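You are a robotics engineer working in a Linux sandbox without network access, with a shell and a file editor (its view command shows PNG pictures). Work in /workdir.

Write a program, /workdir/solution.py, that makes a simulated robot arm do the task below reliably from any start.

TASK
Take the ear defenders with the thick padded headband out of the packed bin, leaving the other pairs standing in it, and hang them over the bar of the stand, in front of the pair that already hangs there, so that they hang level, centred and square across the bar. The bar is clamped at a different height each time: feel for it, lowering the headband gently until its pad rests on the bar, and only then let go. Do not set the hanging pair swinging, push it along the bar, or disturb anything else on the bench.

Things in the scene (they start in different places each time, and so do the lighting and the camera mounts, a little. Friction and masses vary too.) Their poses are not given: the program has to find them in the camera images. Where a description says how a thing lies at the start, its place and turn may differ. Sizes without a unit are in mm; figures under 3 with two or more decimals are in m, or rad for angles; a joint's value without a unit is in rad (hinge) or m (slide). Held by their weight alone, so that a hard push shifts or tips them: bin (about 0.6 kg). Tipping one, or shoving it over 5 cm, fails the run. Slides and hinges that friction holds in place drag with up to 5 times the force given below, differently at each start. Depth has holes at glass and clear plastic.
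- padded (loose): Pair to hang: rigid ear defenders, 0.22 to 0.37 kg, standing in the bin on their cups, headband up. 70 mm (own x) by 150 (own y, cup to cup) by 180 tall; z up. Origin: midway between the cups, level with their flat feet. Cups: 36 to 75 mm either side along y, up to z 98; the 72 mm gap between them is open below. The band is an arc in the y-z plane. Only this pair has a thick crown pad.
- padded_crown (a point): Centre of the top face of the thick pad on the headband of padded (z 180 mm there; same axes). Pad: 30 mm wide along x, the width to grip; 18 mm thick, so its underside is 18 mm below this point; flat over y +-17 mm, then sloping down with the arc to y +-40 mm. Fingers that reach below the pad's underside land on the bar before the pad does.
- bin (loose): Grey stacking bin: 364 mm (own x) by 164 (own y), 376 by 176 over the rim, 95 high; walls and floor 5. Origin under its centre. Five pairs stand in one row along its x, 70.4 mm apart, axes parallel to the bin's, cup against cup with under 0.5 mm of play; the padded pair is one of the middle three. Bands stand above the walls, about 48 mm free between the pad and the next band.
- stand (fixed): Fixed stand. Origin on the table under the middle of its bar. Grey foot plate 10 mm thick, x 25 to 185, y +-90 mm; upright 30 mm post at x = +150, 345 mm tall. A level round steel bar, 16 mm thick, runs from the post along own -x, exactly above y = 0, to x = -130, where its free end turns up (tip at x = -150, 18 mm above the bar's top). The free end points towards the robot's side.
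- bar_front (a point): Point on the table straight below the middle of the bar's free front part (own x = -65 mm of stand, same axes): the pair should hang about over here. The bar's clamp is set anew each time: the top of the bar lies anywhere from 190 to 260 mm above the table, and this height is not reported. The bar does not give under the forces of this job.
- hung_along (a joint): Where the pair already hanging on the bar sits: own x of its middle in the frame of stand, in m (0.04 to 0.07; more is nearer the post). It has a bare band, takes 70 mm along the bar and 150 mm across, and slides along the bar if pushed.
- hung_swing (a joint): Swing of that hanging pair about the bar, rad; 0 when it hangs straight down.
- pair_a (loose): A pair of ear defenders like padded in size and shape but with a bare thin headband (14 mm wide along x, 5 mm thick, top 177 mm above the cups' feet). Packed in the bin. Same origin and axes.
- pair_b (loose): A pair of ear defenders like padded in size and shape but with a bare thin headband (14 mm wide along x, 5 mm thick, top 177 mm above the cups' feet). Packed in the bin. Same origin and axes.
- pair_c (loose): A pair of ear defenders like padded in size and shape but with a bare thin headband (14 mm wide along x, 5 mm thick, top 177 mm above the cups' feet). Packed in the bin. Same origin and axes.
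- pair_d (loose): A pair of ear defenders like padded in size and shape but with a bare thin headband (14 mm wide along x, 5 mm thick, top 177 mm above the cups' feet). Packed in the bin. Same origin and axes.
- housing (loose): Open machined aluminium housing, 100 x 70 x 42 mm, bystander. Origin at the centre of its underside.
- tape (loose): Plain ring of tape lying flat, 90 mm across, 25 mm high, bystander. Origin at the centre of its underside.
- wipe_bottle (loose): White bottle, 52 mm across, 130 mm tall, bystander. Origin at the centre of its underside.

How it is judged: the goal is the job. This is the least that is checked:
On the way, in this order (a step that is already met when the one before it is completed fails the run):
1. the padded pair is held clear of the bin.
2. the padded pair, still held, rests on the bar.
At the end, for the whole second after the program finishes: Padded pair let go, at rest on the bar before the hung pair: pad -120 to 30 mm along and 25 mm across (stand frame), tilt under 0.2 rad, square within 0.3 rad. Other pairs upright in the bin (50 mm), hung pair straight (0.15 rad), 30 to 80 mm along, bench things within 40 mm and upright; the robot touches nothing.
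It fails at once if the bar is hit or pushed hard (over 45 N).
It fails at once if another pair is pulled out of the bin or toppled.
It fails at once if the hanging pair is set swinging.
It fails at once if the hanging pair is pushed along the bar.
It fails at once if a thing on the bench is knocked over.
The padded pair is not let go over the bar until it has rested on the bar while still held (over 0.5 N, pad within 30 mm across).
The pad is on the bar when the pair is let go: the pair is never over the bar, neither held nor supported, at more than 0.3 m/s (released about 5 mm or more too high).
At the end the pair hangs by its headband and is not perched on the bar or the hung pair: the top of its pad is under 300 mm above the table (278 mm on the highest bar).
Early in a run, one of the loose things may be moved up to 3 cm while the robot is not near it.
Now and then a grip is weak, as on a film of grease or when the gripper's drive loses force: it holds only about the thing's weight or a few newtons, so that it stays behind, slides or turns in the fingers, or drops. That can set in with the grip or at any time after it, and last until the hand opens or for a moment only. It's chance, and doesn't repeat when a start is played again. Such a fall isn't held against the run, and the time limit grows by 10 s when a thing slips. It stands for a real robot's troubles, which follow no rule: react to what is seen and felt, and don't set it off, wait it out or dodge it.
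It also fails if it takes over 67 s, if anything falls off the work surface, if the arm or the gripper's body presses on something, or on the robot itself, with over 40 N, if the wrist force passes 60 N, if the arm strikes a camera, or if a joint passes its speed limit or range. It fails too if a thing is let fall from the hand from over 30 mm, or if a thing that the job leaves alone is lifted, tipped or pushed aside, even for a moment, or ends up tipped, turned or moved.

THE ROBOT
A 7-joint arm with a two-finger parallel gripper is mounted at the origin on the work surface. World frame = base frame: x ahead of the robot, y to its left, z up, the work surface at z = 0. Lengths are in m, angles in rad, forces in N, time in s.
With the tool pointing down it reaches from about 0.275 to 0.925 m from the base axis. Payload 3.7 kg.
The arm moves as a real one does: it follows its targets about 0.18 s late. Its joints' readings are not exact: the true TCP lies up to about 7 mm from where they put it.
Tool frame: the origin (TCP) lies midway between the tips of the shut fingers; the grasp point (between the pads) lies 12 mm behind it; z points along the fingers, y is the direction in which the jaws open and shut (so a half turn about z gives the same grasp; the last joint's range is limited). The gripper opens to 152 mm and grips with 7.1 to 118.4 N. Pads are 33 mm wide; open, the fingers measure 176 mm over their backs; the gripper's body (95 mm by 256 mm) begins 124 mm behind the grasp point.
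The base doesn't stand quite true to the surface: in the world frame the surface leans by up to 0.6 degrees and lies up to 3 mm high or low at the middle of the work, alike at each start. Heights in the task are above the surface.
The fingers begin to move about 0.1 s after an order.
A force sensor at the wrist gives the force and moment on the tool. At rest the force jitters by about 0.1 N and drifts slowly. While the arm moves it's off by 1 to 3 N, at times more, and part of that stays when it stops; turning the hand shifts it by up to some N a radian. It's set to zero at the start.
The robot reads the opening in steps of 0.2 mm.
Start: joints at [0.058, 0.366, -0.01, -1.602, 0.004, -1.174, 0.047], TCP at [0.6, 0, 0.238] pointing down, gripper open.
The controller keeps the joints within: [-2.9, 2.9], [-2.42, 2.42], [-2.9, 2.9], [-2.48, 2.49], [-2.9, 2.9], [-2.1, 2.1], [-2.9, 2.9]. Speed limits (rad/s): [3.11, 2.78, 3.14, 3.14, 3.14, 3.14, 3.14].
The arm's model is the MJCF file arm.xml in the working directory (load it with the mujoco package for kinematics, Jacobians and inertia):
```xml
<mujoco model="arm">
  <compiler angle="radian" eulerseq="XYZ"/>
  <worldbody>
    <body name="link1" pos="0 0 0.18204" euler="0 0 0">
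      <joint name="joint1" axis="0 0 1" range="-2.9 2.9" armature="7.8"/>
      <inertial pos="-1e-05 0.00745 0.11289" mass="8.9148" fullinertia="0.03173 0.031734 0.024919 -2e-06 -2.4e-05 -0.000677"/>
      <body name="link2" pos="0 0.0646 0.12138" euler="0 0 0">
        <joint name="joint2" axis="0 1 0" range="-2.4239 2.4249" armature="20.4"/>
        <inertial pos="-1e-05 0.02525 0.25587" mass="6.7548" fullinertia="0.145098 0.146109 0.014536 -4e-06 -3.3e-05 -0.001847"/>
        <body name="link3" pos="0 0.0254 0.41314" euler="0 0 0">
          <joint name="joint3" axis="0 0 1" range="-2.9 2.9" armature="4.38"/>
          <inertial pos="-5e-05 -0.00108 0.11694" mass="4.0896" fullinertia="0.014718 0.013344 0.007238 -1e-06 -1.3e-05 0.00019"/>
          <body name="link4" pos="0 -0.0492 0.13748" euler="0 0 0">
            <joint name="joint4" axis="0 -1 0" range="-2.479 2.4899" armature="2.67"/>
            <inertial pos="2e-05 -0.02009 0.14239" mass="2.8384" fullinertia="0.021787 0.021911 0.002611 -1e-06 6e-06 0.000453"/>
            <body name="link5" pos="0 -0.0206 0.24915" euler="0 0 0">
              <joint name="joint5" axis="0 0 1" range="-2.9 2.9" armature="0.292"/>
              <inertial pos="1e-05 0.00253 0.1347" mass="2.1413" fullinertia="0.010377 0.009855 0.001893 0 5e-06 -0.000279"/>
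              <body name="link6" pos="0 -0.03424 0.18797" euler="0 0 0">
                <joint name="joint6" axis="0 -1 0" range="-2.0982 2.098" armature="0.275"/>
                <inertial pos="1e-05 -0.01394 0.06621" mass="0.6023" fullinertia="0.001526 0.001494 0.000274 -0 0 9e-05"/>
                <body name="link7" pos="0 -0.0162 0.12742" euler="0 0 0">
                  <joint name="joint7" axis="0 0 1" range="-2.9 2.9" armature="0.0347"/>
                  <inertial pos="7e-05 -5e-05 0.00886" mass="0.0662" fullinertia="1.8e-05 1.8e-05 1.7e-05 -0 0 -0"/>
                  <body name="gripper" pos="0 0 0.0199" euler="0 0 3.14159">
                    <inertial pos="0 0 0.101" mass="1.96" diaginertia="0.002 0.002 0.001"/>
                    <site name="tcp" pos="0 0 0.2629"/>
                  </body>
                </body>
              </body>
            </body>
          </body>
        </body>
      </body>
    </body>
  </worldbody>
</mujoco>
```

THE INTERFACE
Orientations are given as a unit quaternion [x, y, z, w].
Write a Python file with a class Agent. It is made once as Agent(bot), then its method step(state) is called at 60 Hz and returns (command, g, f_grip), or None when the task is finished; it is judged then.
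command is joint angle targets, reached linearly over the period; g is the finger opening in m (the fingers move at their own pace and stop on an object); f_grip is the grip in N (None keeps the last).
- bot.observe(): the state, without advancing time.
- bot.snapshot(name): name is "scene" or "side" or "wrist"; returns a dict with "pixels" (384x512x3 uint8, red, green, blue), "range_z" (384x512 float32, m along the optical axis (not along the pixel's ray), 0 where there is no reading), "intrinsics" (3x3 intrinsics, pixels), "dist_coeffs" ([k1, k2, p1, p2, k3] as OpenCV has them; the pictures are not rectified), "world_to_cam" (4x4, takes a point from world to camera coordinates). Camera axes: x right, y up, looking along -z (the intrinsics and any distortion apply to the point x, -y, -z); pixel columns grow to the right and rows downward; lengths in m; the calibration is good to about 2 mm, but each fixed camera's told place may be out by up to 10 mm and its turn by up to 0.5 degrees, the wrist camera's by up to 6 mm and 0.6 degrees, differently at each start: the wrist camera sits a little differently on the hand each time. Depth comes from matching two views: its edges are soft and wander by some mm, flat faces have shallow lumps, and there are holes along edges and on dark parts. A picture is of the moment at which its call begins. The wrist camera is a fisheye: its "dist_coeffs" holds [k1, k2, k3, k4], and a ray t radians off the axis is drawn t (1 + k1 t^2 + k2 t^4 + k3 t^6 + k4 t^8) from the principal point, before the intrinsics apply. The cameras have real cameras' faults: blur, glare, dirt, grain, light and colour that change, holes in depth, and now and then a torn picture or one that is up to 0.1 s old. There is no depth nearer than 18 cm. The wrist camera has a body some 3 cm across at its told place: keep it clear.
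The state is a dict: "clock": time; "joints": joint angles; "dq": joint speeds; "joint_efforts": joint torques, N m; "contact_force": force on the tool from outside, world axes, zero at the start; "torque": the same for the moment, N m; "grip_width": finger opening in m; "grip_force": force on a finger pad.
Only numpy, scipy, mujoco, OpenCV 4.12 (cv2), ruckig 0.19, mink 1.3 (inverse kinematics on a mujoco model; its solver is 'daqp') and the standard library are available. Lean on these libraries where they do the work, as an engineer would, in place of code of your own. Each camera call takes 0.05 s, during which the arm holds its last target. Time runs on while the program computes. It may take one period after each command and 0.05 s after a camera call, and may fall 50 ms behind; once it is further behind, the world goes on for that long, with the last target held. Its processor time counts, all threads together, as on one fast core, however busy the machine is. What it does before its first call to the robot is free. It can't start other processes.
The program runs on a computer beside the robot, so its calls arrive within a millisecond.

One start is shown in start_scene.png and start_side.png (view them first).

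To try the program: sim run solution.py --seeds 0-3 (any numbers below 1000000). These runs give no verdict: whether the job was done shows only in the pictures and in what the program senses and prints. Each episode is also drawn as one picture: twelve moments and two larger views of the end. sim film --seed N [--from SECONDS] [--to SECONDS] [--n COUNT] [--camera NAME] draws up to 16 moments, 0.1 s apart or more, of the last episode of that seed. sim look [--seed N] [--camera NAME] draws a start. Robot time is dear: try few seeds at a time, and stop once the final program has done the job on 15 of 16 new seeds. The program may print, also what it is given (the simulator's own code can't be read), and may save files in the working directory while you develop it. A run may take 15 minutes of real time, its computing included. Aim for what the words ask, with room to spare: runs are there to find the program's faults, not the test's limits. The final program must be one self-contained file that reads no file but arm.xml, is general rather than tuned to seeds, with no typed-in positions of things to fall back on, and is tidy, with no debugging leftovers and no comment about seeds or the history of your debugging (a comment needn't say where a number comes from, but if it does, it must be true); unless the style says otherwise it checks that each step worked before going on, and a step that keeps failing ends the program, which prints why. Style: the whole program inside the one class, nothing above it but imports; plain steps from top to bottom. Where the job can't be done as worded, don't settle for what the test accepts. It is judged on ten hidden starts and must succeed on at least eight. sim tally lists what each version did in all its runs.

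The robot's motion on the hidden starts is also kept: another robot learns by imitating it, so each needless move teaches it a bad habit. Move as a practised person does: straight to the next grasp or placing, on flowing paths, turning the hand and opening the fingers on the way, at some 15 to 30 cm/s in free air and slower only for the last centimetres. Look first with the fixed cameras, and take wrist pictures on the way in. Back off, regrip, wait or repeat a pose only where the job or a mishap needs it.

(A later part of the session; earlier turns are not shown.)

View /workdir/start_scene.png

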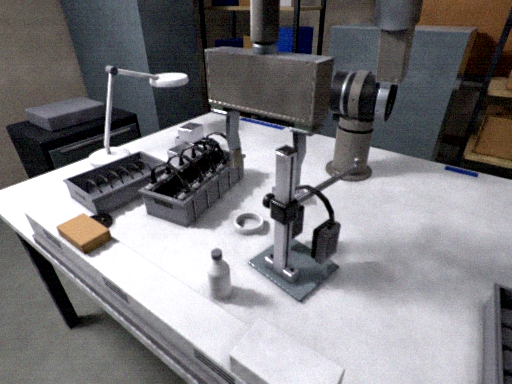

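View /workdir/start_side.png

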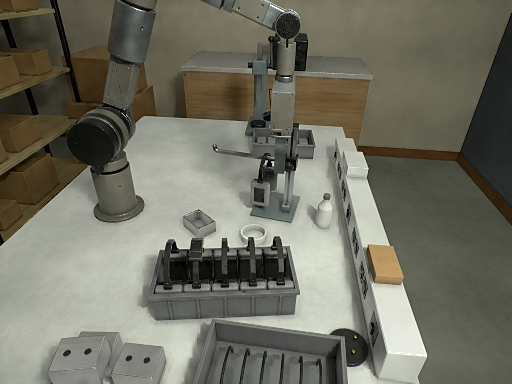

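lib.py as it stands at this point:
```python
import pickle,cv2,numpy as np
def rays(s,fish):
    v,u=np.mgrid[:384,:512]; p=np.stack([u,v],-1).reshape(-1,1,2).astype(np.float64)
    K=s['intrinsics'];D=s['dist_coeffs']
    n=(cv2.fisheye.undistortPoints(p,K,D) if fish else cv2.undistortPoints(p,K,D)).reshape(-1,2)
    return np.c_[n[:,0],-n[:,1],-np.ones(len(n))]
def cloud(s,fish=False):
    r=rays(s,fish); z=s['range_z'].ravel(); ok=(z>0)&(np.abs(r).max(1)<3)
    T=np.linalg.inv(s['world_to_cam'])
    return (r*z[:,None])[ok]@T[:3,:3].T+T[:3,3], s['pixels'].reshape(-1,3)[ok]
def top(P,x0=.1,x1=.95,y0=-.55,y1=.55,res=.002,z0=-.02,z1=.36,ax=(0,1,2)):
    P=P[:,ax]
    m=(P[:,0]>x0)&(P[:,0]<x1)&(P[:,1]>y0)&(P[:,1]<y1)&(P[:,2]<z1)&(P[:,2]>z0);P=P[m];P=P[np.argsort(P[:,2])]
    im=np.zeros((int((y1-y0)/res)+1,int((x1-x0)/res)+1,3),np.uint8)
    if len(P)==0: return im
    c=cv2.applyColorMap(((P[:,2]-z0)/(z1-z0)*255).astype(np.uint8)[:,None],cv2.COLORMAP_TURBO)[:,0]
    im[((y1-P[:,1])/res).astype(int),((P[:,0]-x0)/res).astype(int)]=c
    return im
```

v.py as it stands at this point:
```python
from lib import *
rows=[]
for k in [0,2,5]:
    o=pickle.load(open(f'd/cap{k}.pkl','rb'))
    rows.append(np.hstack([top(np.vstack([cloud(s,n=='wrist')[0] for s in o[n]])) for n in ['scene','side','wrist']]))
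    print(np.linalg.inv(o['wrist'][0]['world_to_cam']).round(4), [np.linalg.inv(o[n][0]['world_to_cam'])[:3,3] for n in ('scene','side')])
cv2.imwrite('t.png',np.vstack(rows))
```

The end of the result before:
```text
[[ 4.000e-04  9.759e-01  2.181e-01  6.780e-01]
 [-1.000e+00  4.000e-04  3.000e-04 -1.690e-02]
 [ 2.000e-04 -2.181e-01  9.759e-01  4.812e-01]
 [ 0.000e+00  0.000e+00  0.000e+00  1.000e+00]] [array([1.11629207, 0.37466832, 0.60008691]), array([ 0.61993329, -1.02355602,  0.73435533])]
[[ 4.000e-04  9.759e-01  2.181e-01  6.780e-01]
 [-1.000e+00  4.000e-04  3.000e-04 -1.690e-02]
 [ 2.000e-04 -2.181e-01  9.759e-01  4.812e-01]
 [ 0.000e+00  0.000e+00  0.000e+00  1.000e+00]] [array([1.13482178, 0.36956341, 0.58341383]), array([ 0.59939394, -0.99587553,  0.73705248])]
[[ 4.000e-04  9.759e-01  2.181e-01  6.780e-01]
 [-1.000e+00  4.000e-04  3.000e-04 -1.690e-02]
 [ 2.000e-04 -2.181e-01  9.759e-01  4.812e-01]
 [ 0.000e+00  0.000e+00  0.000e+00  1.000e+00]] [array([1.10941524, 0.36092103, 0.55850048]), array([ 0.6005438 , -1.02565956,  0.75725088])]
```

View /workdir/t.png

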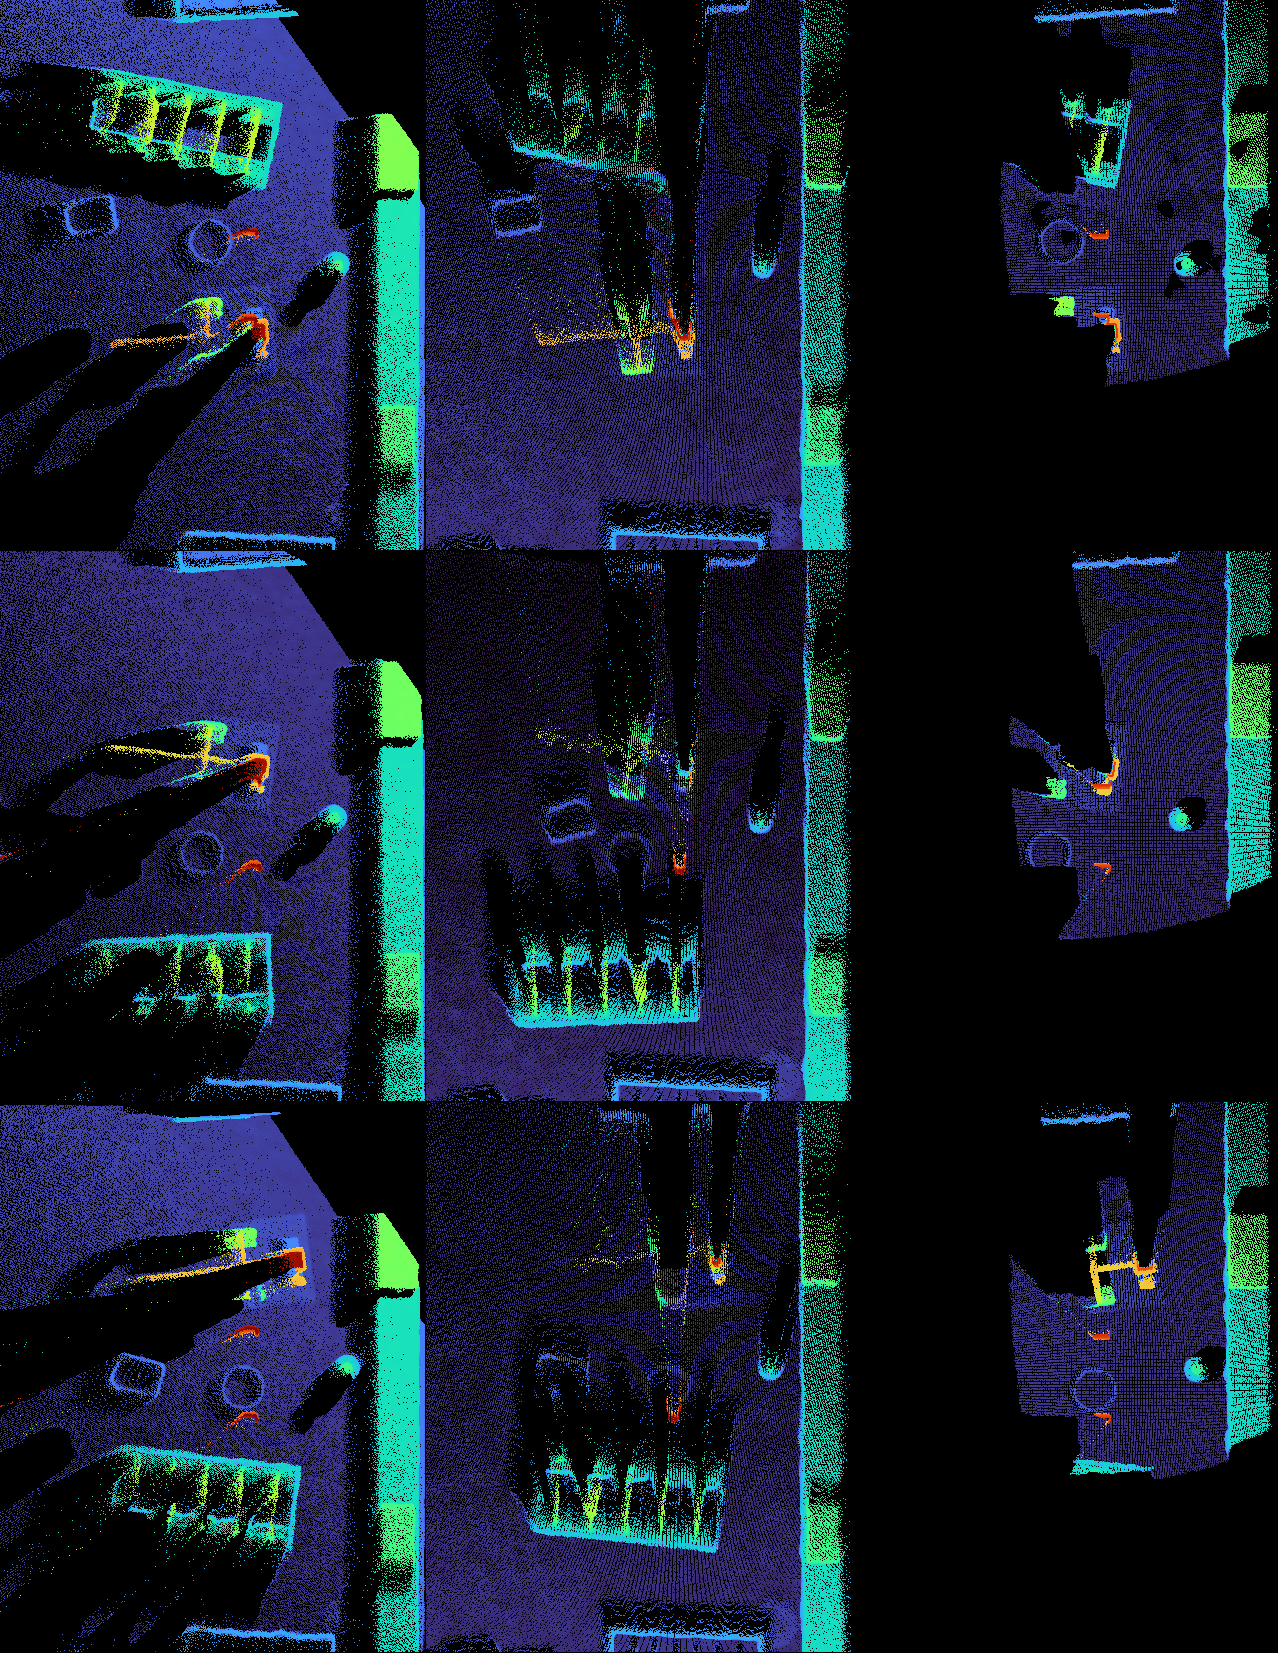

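```bash
cd /workdir; cat >> lib.py <<'E'
import mujoco
M=mujoco.MjModel.from_xml_path('arm.xml');D_=mujoco.MjData(M)
def fk(q):
    D_.qpos[:]=q;mujoco.mj_kinematics(M,D_);T=np.eye(4);T[:3,:3]=D_.site_xmat[0].reshape(3,3);T[:3,3]=D_.site_xpos[0];return T
def to(T,P): return (P-T[:3,3])@T[:3,:3]
def scat(P,ax,lim,res,col=None,im=None):
    (a0,a1),(b0,b1)=lim
    if im is None:
        im=np.zeros((int((b1-b0)/res)+1,int((a1-a0)/res)+1,3),np.uint8)
        for g in np.arange(np.ceil(a0*100),a1*100): im[:,int((g/100-a0)/res)]=90 if g==0 else 35
        for g in np.arange(np.ceil(b0*100),b1*100): im[min(int((b1-g/100)/res),len(im)-1)]=90 if g==0 else 35
    m=(P[:,ax[0]]>a0)&(P[:,ax[0]]<a1)&(P[:,ax[1]]>b0)&(P[:,ax[1]]<b1)
    im[((b1-P[m,ax[1]])/res).astype(int),((P[m,ax[0]]-a0)/res).astype(int)]=col if col is not None else (255,255,255)
    return im
E
cat > v.py <<'E'
from lib import *
rows=[];crops=[]
for k in range(8):
    o=pickle.load(open(f'd/cap{k}.pkl','rb'))
    T=fk(o['state']['joints'])
    if k==0: print(T.round(4), (np.linalg.inv(T)@np.linalg.inv(o['wrist'][0]['world_to_cam'])).round(4))
    a=b=None
    for n,c in [('scene',(0,0,255)),('side',(0,255,0)),('wrist',(255,255,255))]:
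        P=to(T,np.vstack([cloud(s,n=='wrist')[0] for s in o[n]]))
        P=P[(abs(P[:,0])<.07)&(abs(P[:,1])<.15)&(P[:,2]<.03)];P[:,2]*=-1
        a=scat(P,(1,2),((-.15,.15),(-.03,.28)),.0008,c,a)
        b=scat(P,(0,2),((-.07,.07),(-.03,.28)),.0008,c,b)
    rows.append(np.hstack([a,b]))
    s=o['wrist'][0]; d=s['range_z'];c=cv2.applyColorMap(np.clip((d-.15)/.15*255,0,255).astype(np.uint8),cv2.COLORMAP_TURBO); c[d==0]=0
    p=s['pixels'][170:260,140:350,::-1].astype(float);p=np.clip(p*230/np.percentile(p,98),0,255).astype(np.uint8)
    crops.append(cv2.resize(np.hstack([p,c[170:260,140:350]]),None,fx=3,fy=3,interpolation=0))
cv2.imwrite('t.png',np.vstack([np.hstack(rows[:3]),np.hstack(rows[3:6]),np.hstack(rows[5:8])]))
cv2.imwrite('u.png',np.vstack(crops[:6]))
E
python v.py
```

View /workdir/t.png

View /workdir/u.png

```text
[[ 1.000e+00  1.000e-04 -1.500e-03  5.995e-01]
 [ 1.000e-04 -1.000e+00  1.000e-04  1.000e-04]
 [-1.500e-03 -1.000e-04 -1.000e+00  2.378e-01]
 [ 0.000e+00  0.000e+00  0.000e+00  1.000e+00]] [[ 3.000e-04  9.763e-01  2.166e-01  7.810e-02]
 [ 1.000e+00 -3.000e-04 -3.000e-04  1.700e-02]
 [-3.000e-04  2.166e-01 -9.763e-01 -2.436e-01]
 [ 0.000e+00  0.000e+00  0.000e+00  1.000e+00]]
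```

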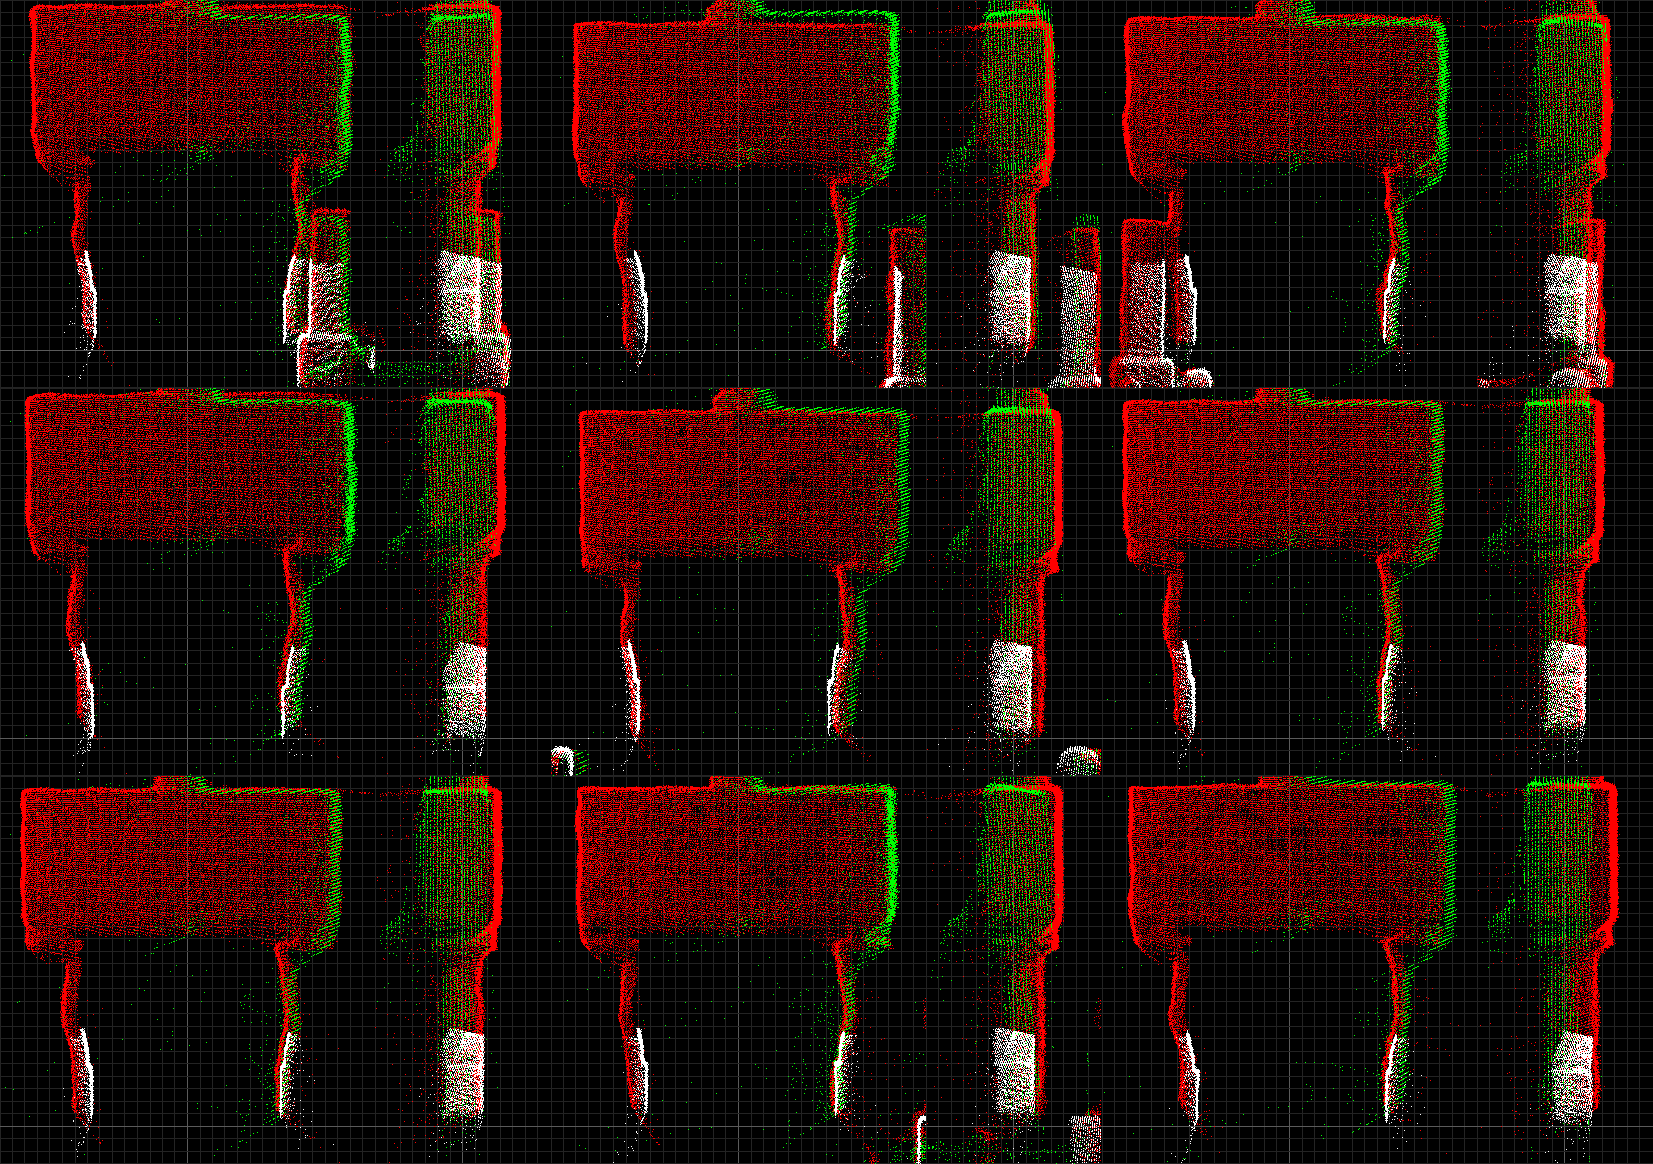

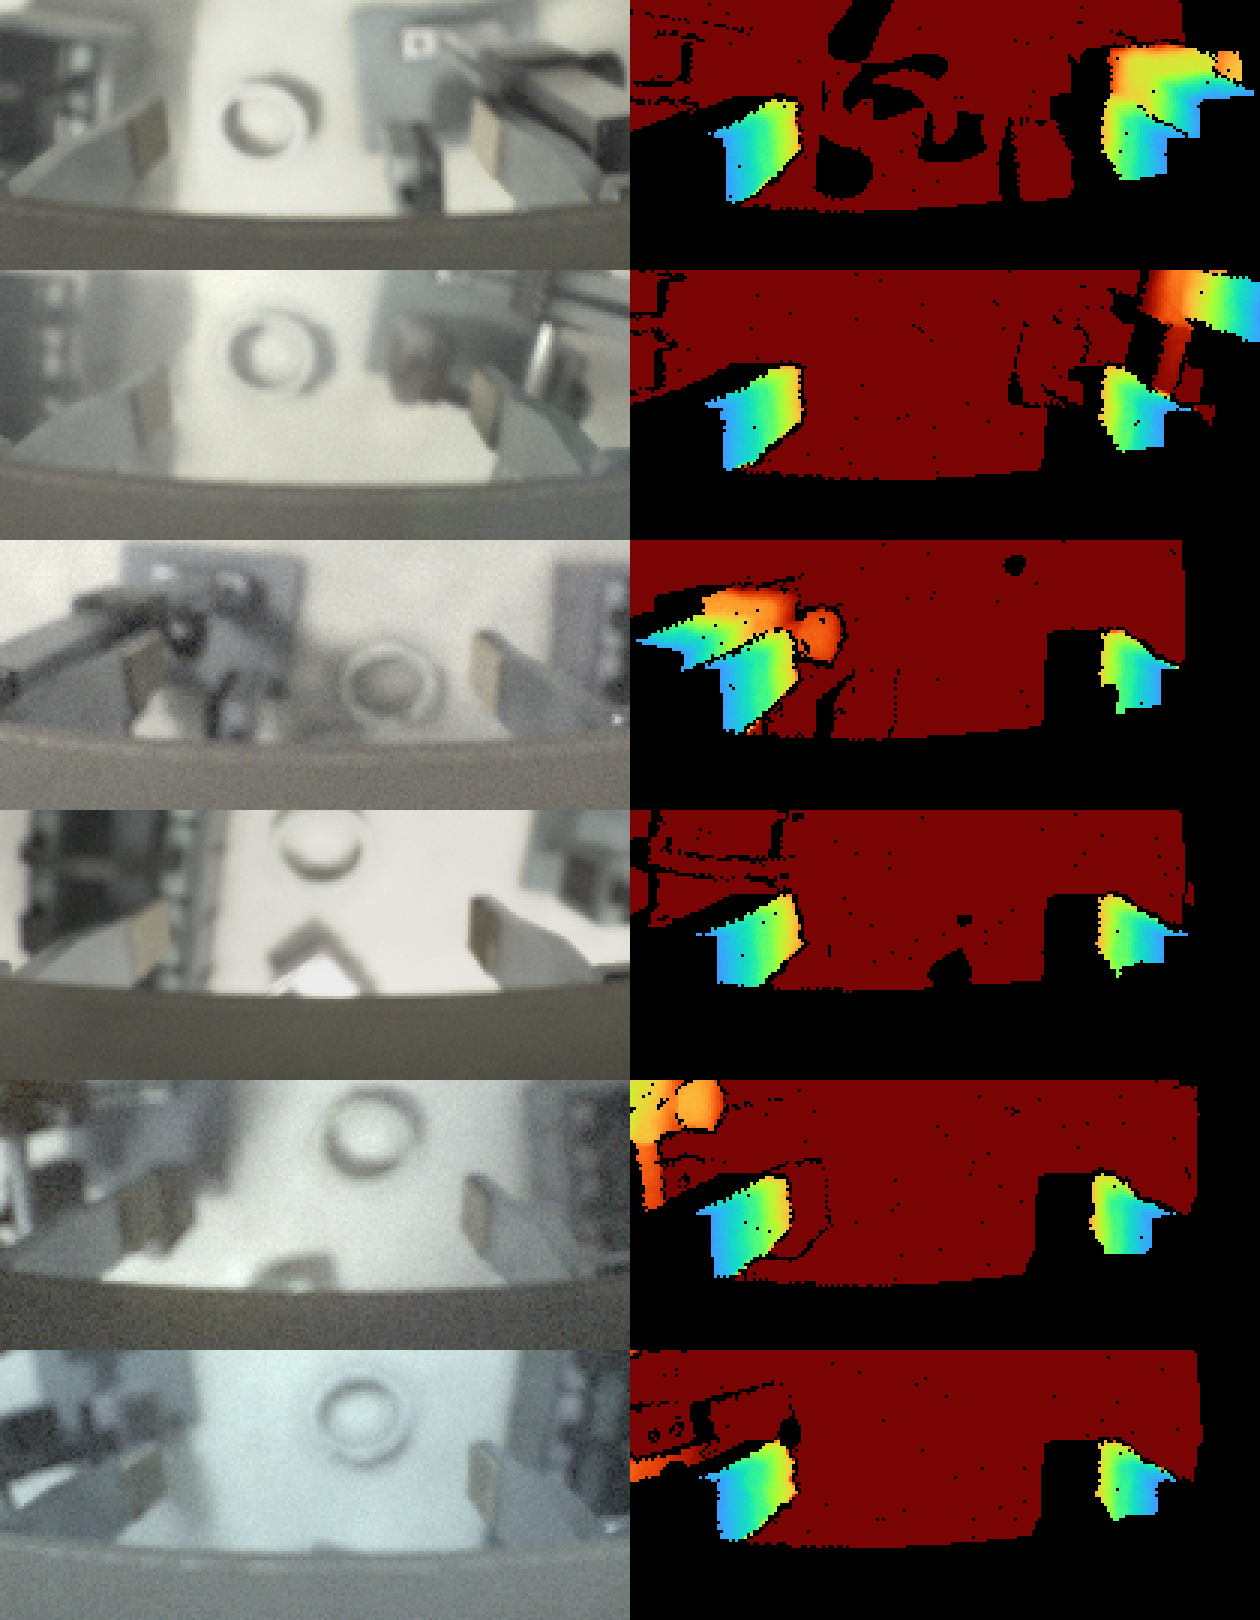

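```bash
cd /workdir; cat > v.py <<'E'
from lib import *
rows=[]
for k in range(8):
    o=pickle.load(open(f'd/cap{k}.pkl','rb'))
    T=fk(o['state']['joints'])
    P=to(T,np.vstack([cloud(s,1)[0] for s in o['wrist']]));P[:,2]*=-1
    P=P[(abs(P[:,0])<.03)&(P[:,2]>-.02)]
    L=P[(P[:,1]<-.06)&(P[:,1]>-.095)];R=P[(P[:,1]>.06)&(P[:,1]<.095)]
    lim=(-.015,.085);r=.00025
    rows.append(np.hstack([scat(L,(1,2),((-.092,-.065),lim),r),scat(R,(1,2),((.065,.092),lim),r),scat(L,(0,2),((-.026,.026),lim),r),scat(R,(0,2),((-.026,.026),lim),r)]))
    # table plane
    out=[]
    for n in ['scene','side','wrist']:
        W=np.vstack([cloud(s,n=='wrist')[0] for s in o[n]]);W=W[(W[:,0]>.2)&(W[:,0]<.75)&(abs(W[:,1])<.45)&(abs(W[:,2])<.03)]
        m=np.ones(len(W),bool);A=np.c_[np.ones(len(W)),W[:,0]-.55,W[:,1]]
        for t in (.01,.005,.003,.003): c=np.linalg.lstsq(A[m],W[m,2],rcond=None)[0];e=W[:,2]-A@c;m=abs(e)<t
        out.append((c*1000).round(1).tolist()+[round(e[m].std()*1e3,2)])
    print(k,out)
cv2.imwrite('t.png',cv2.dilate(np.vstack([np.hstack(rows[i:i+2]) for i in (0,2,4,6)]),np.ones((2,2))))
E
python v.py
```

View /workdir/t.png

```text
0 [[4.4, -8.4, 9.9, np.float64(1.45)], [-3.4, -8.7, 8.6, np.float64(1.54)], [-3.9, -9.8, 12.3, np.float64(1.41)]]
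1 [[-8.1, -2.5, 11.2, np.float64(1.43)], [0.5, 6.2, 7.6, np.float64(1.55)], [-4.7, -7.1, -0.0, np.float64(1.41)]]
2 [[-2.6, 0.7, 0.1, np.float64(1.43)], [-9.8, -0.2, -3.7, np.float64(1.55)], [-5.0, -12.0, 9.5, np.float64(1.39)]]
3 [[5.8, -5.3, 4.0, np.float64(1.44)], [-1.8, -3.7, 9.5, np.float64(1.57)], [-10.5, -10.1, 6.9, np.float64(1.43)]]
4 [[-7.3, 1.0, 7.2, np.float64(1.41)], [-5.4, -4.4, 2.1, np.float64(1.58)], [-6.7, -10.0, 7.4, np.float64(1.41)]]
5 [[0.7, -6.2, 5.2, np.float64(1.4)], [-4.6, -1.3, 4.0, np.float64(1.55)], [-3.1, -12.6, 4.1, np.float64(1.41)]]
6 [[0.3, 1.7, 3.2, np.float64(1.45)], [1.0, 6.6, 3.1, np.float64(1.57)], [-0.5, -9.7, 5.2, np.float64(1.41)]]
7 [[5.7, -4.0, -1.6, np.float64(1.41)], [2.9, -0.6, 8.9, np.float64(1.57)], [-7.2, -1.6, 11.1, np.float64(1.46)]]
```

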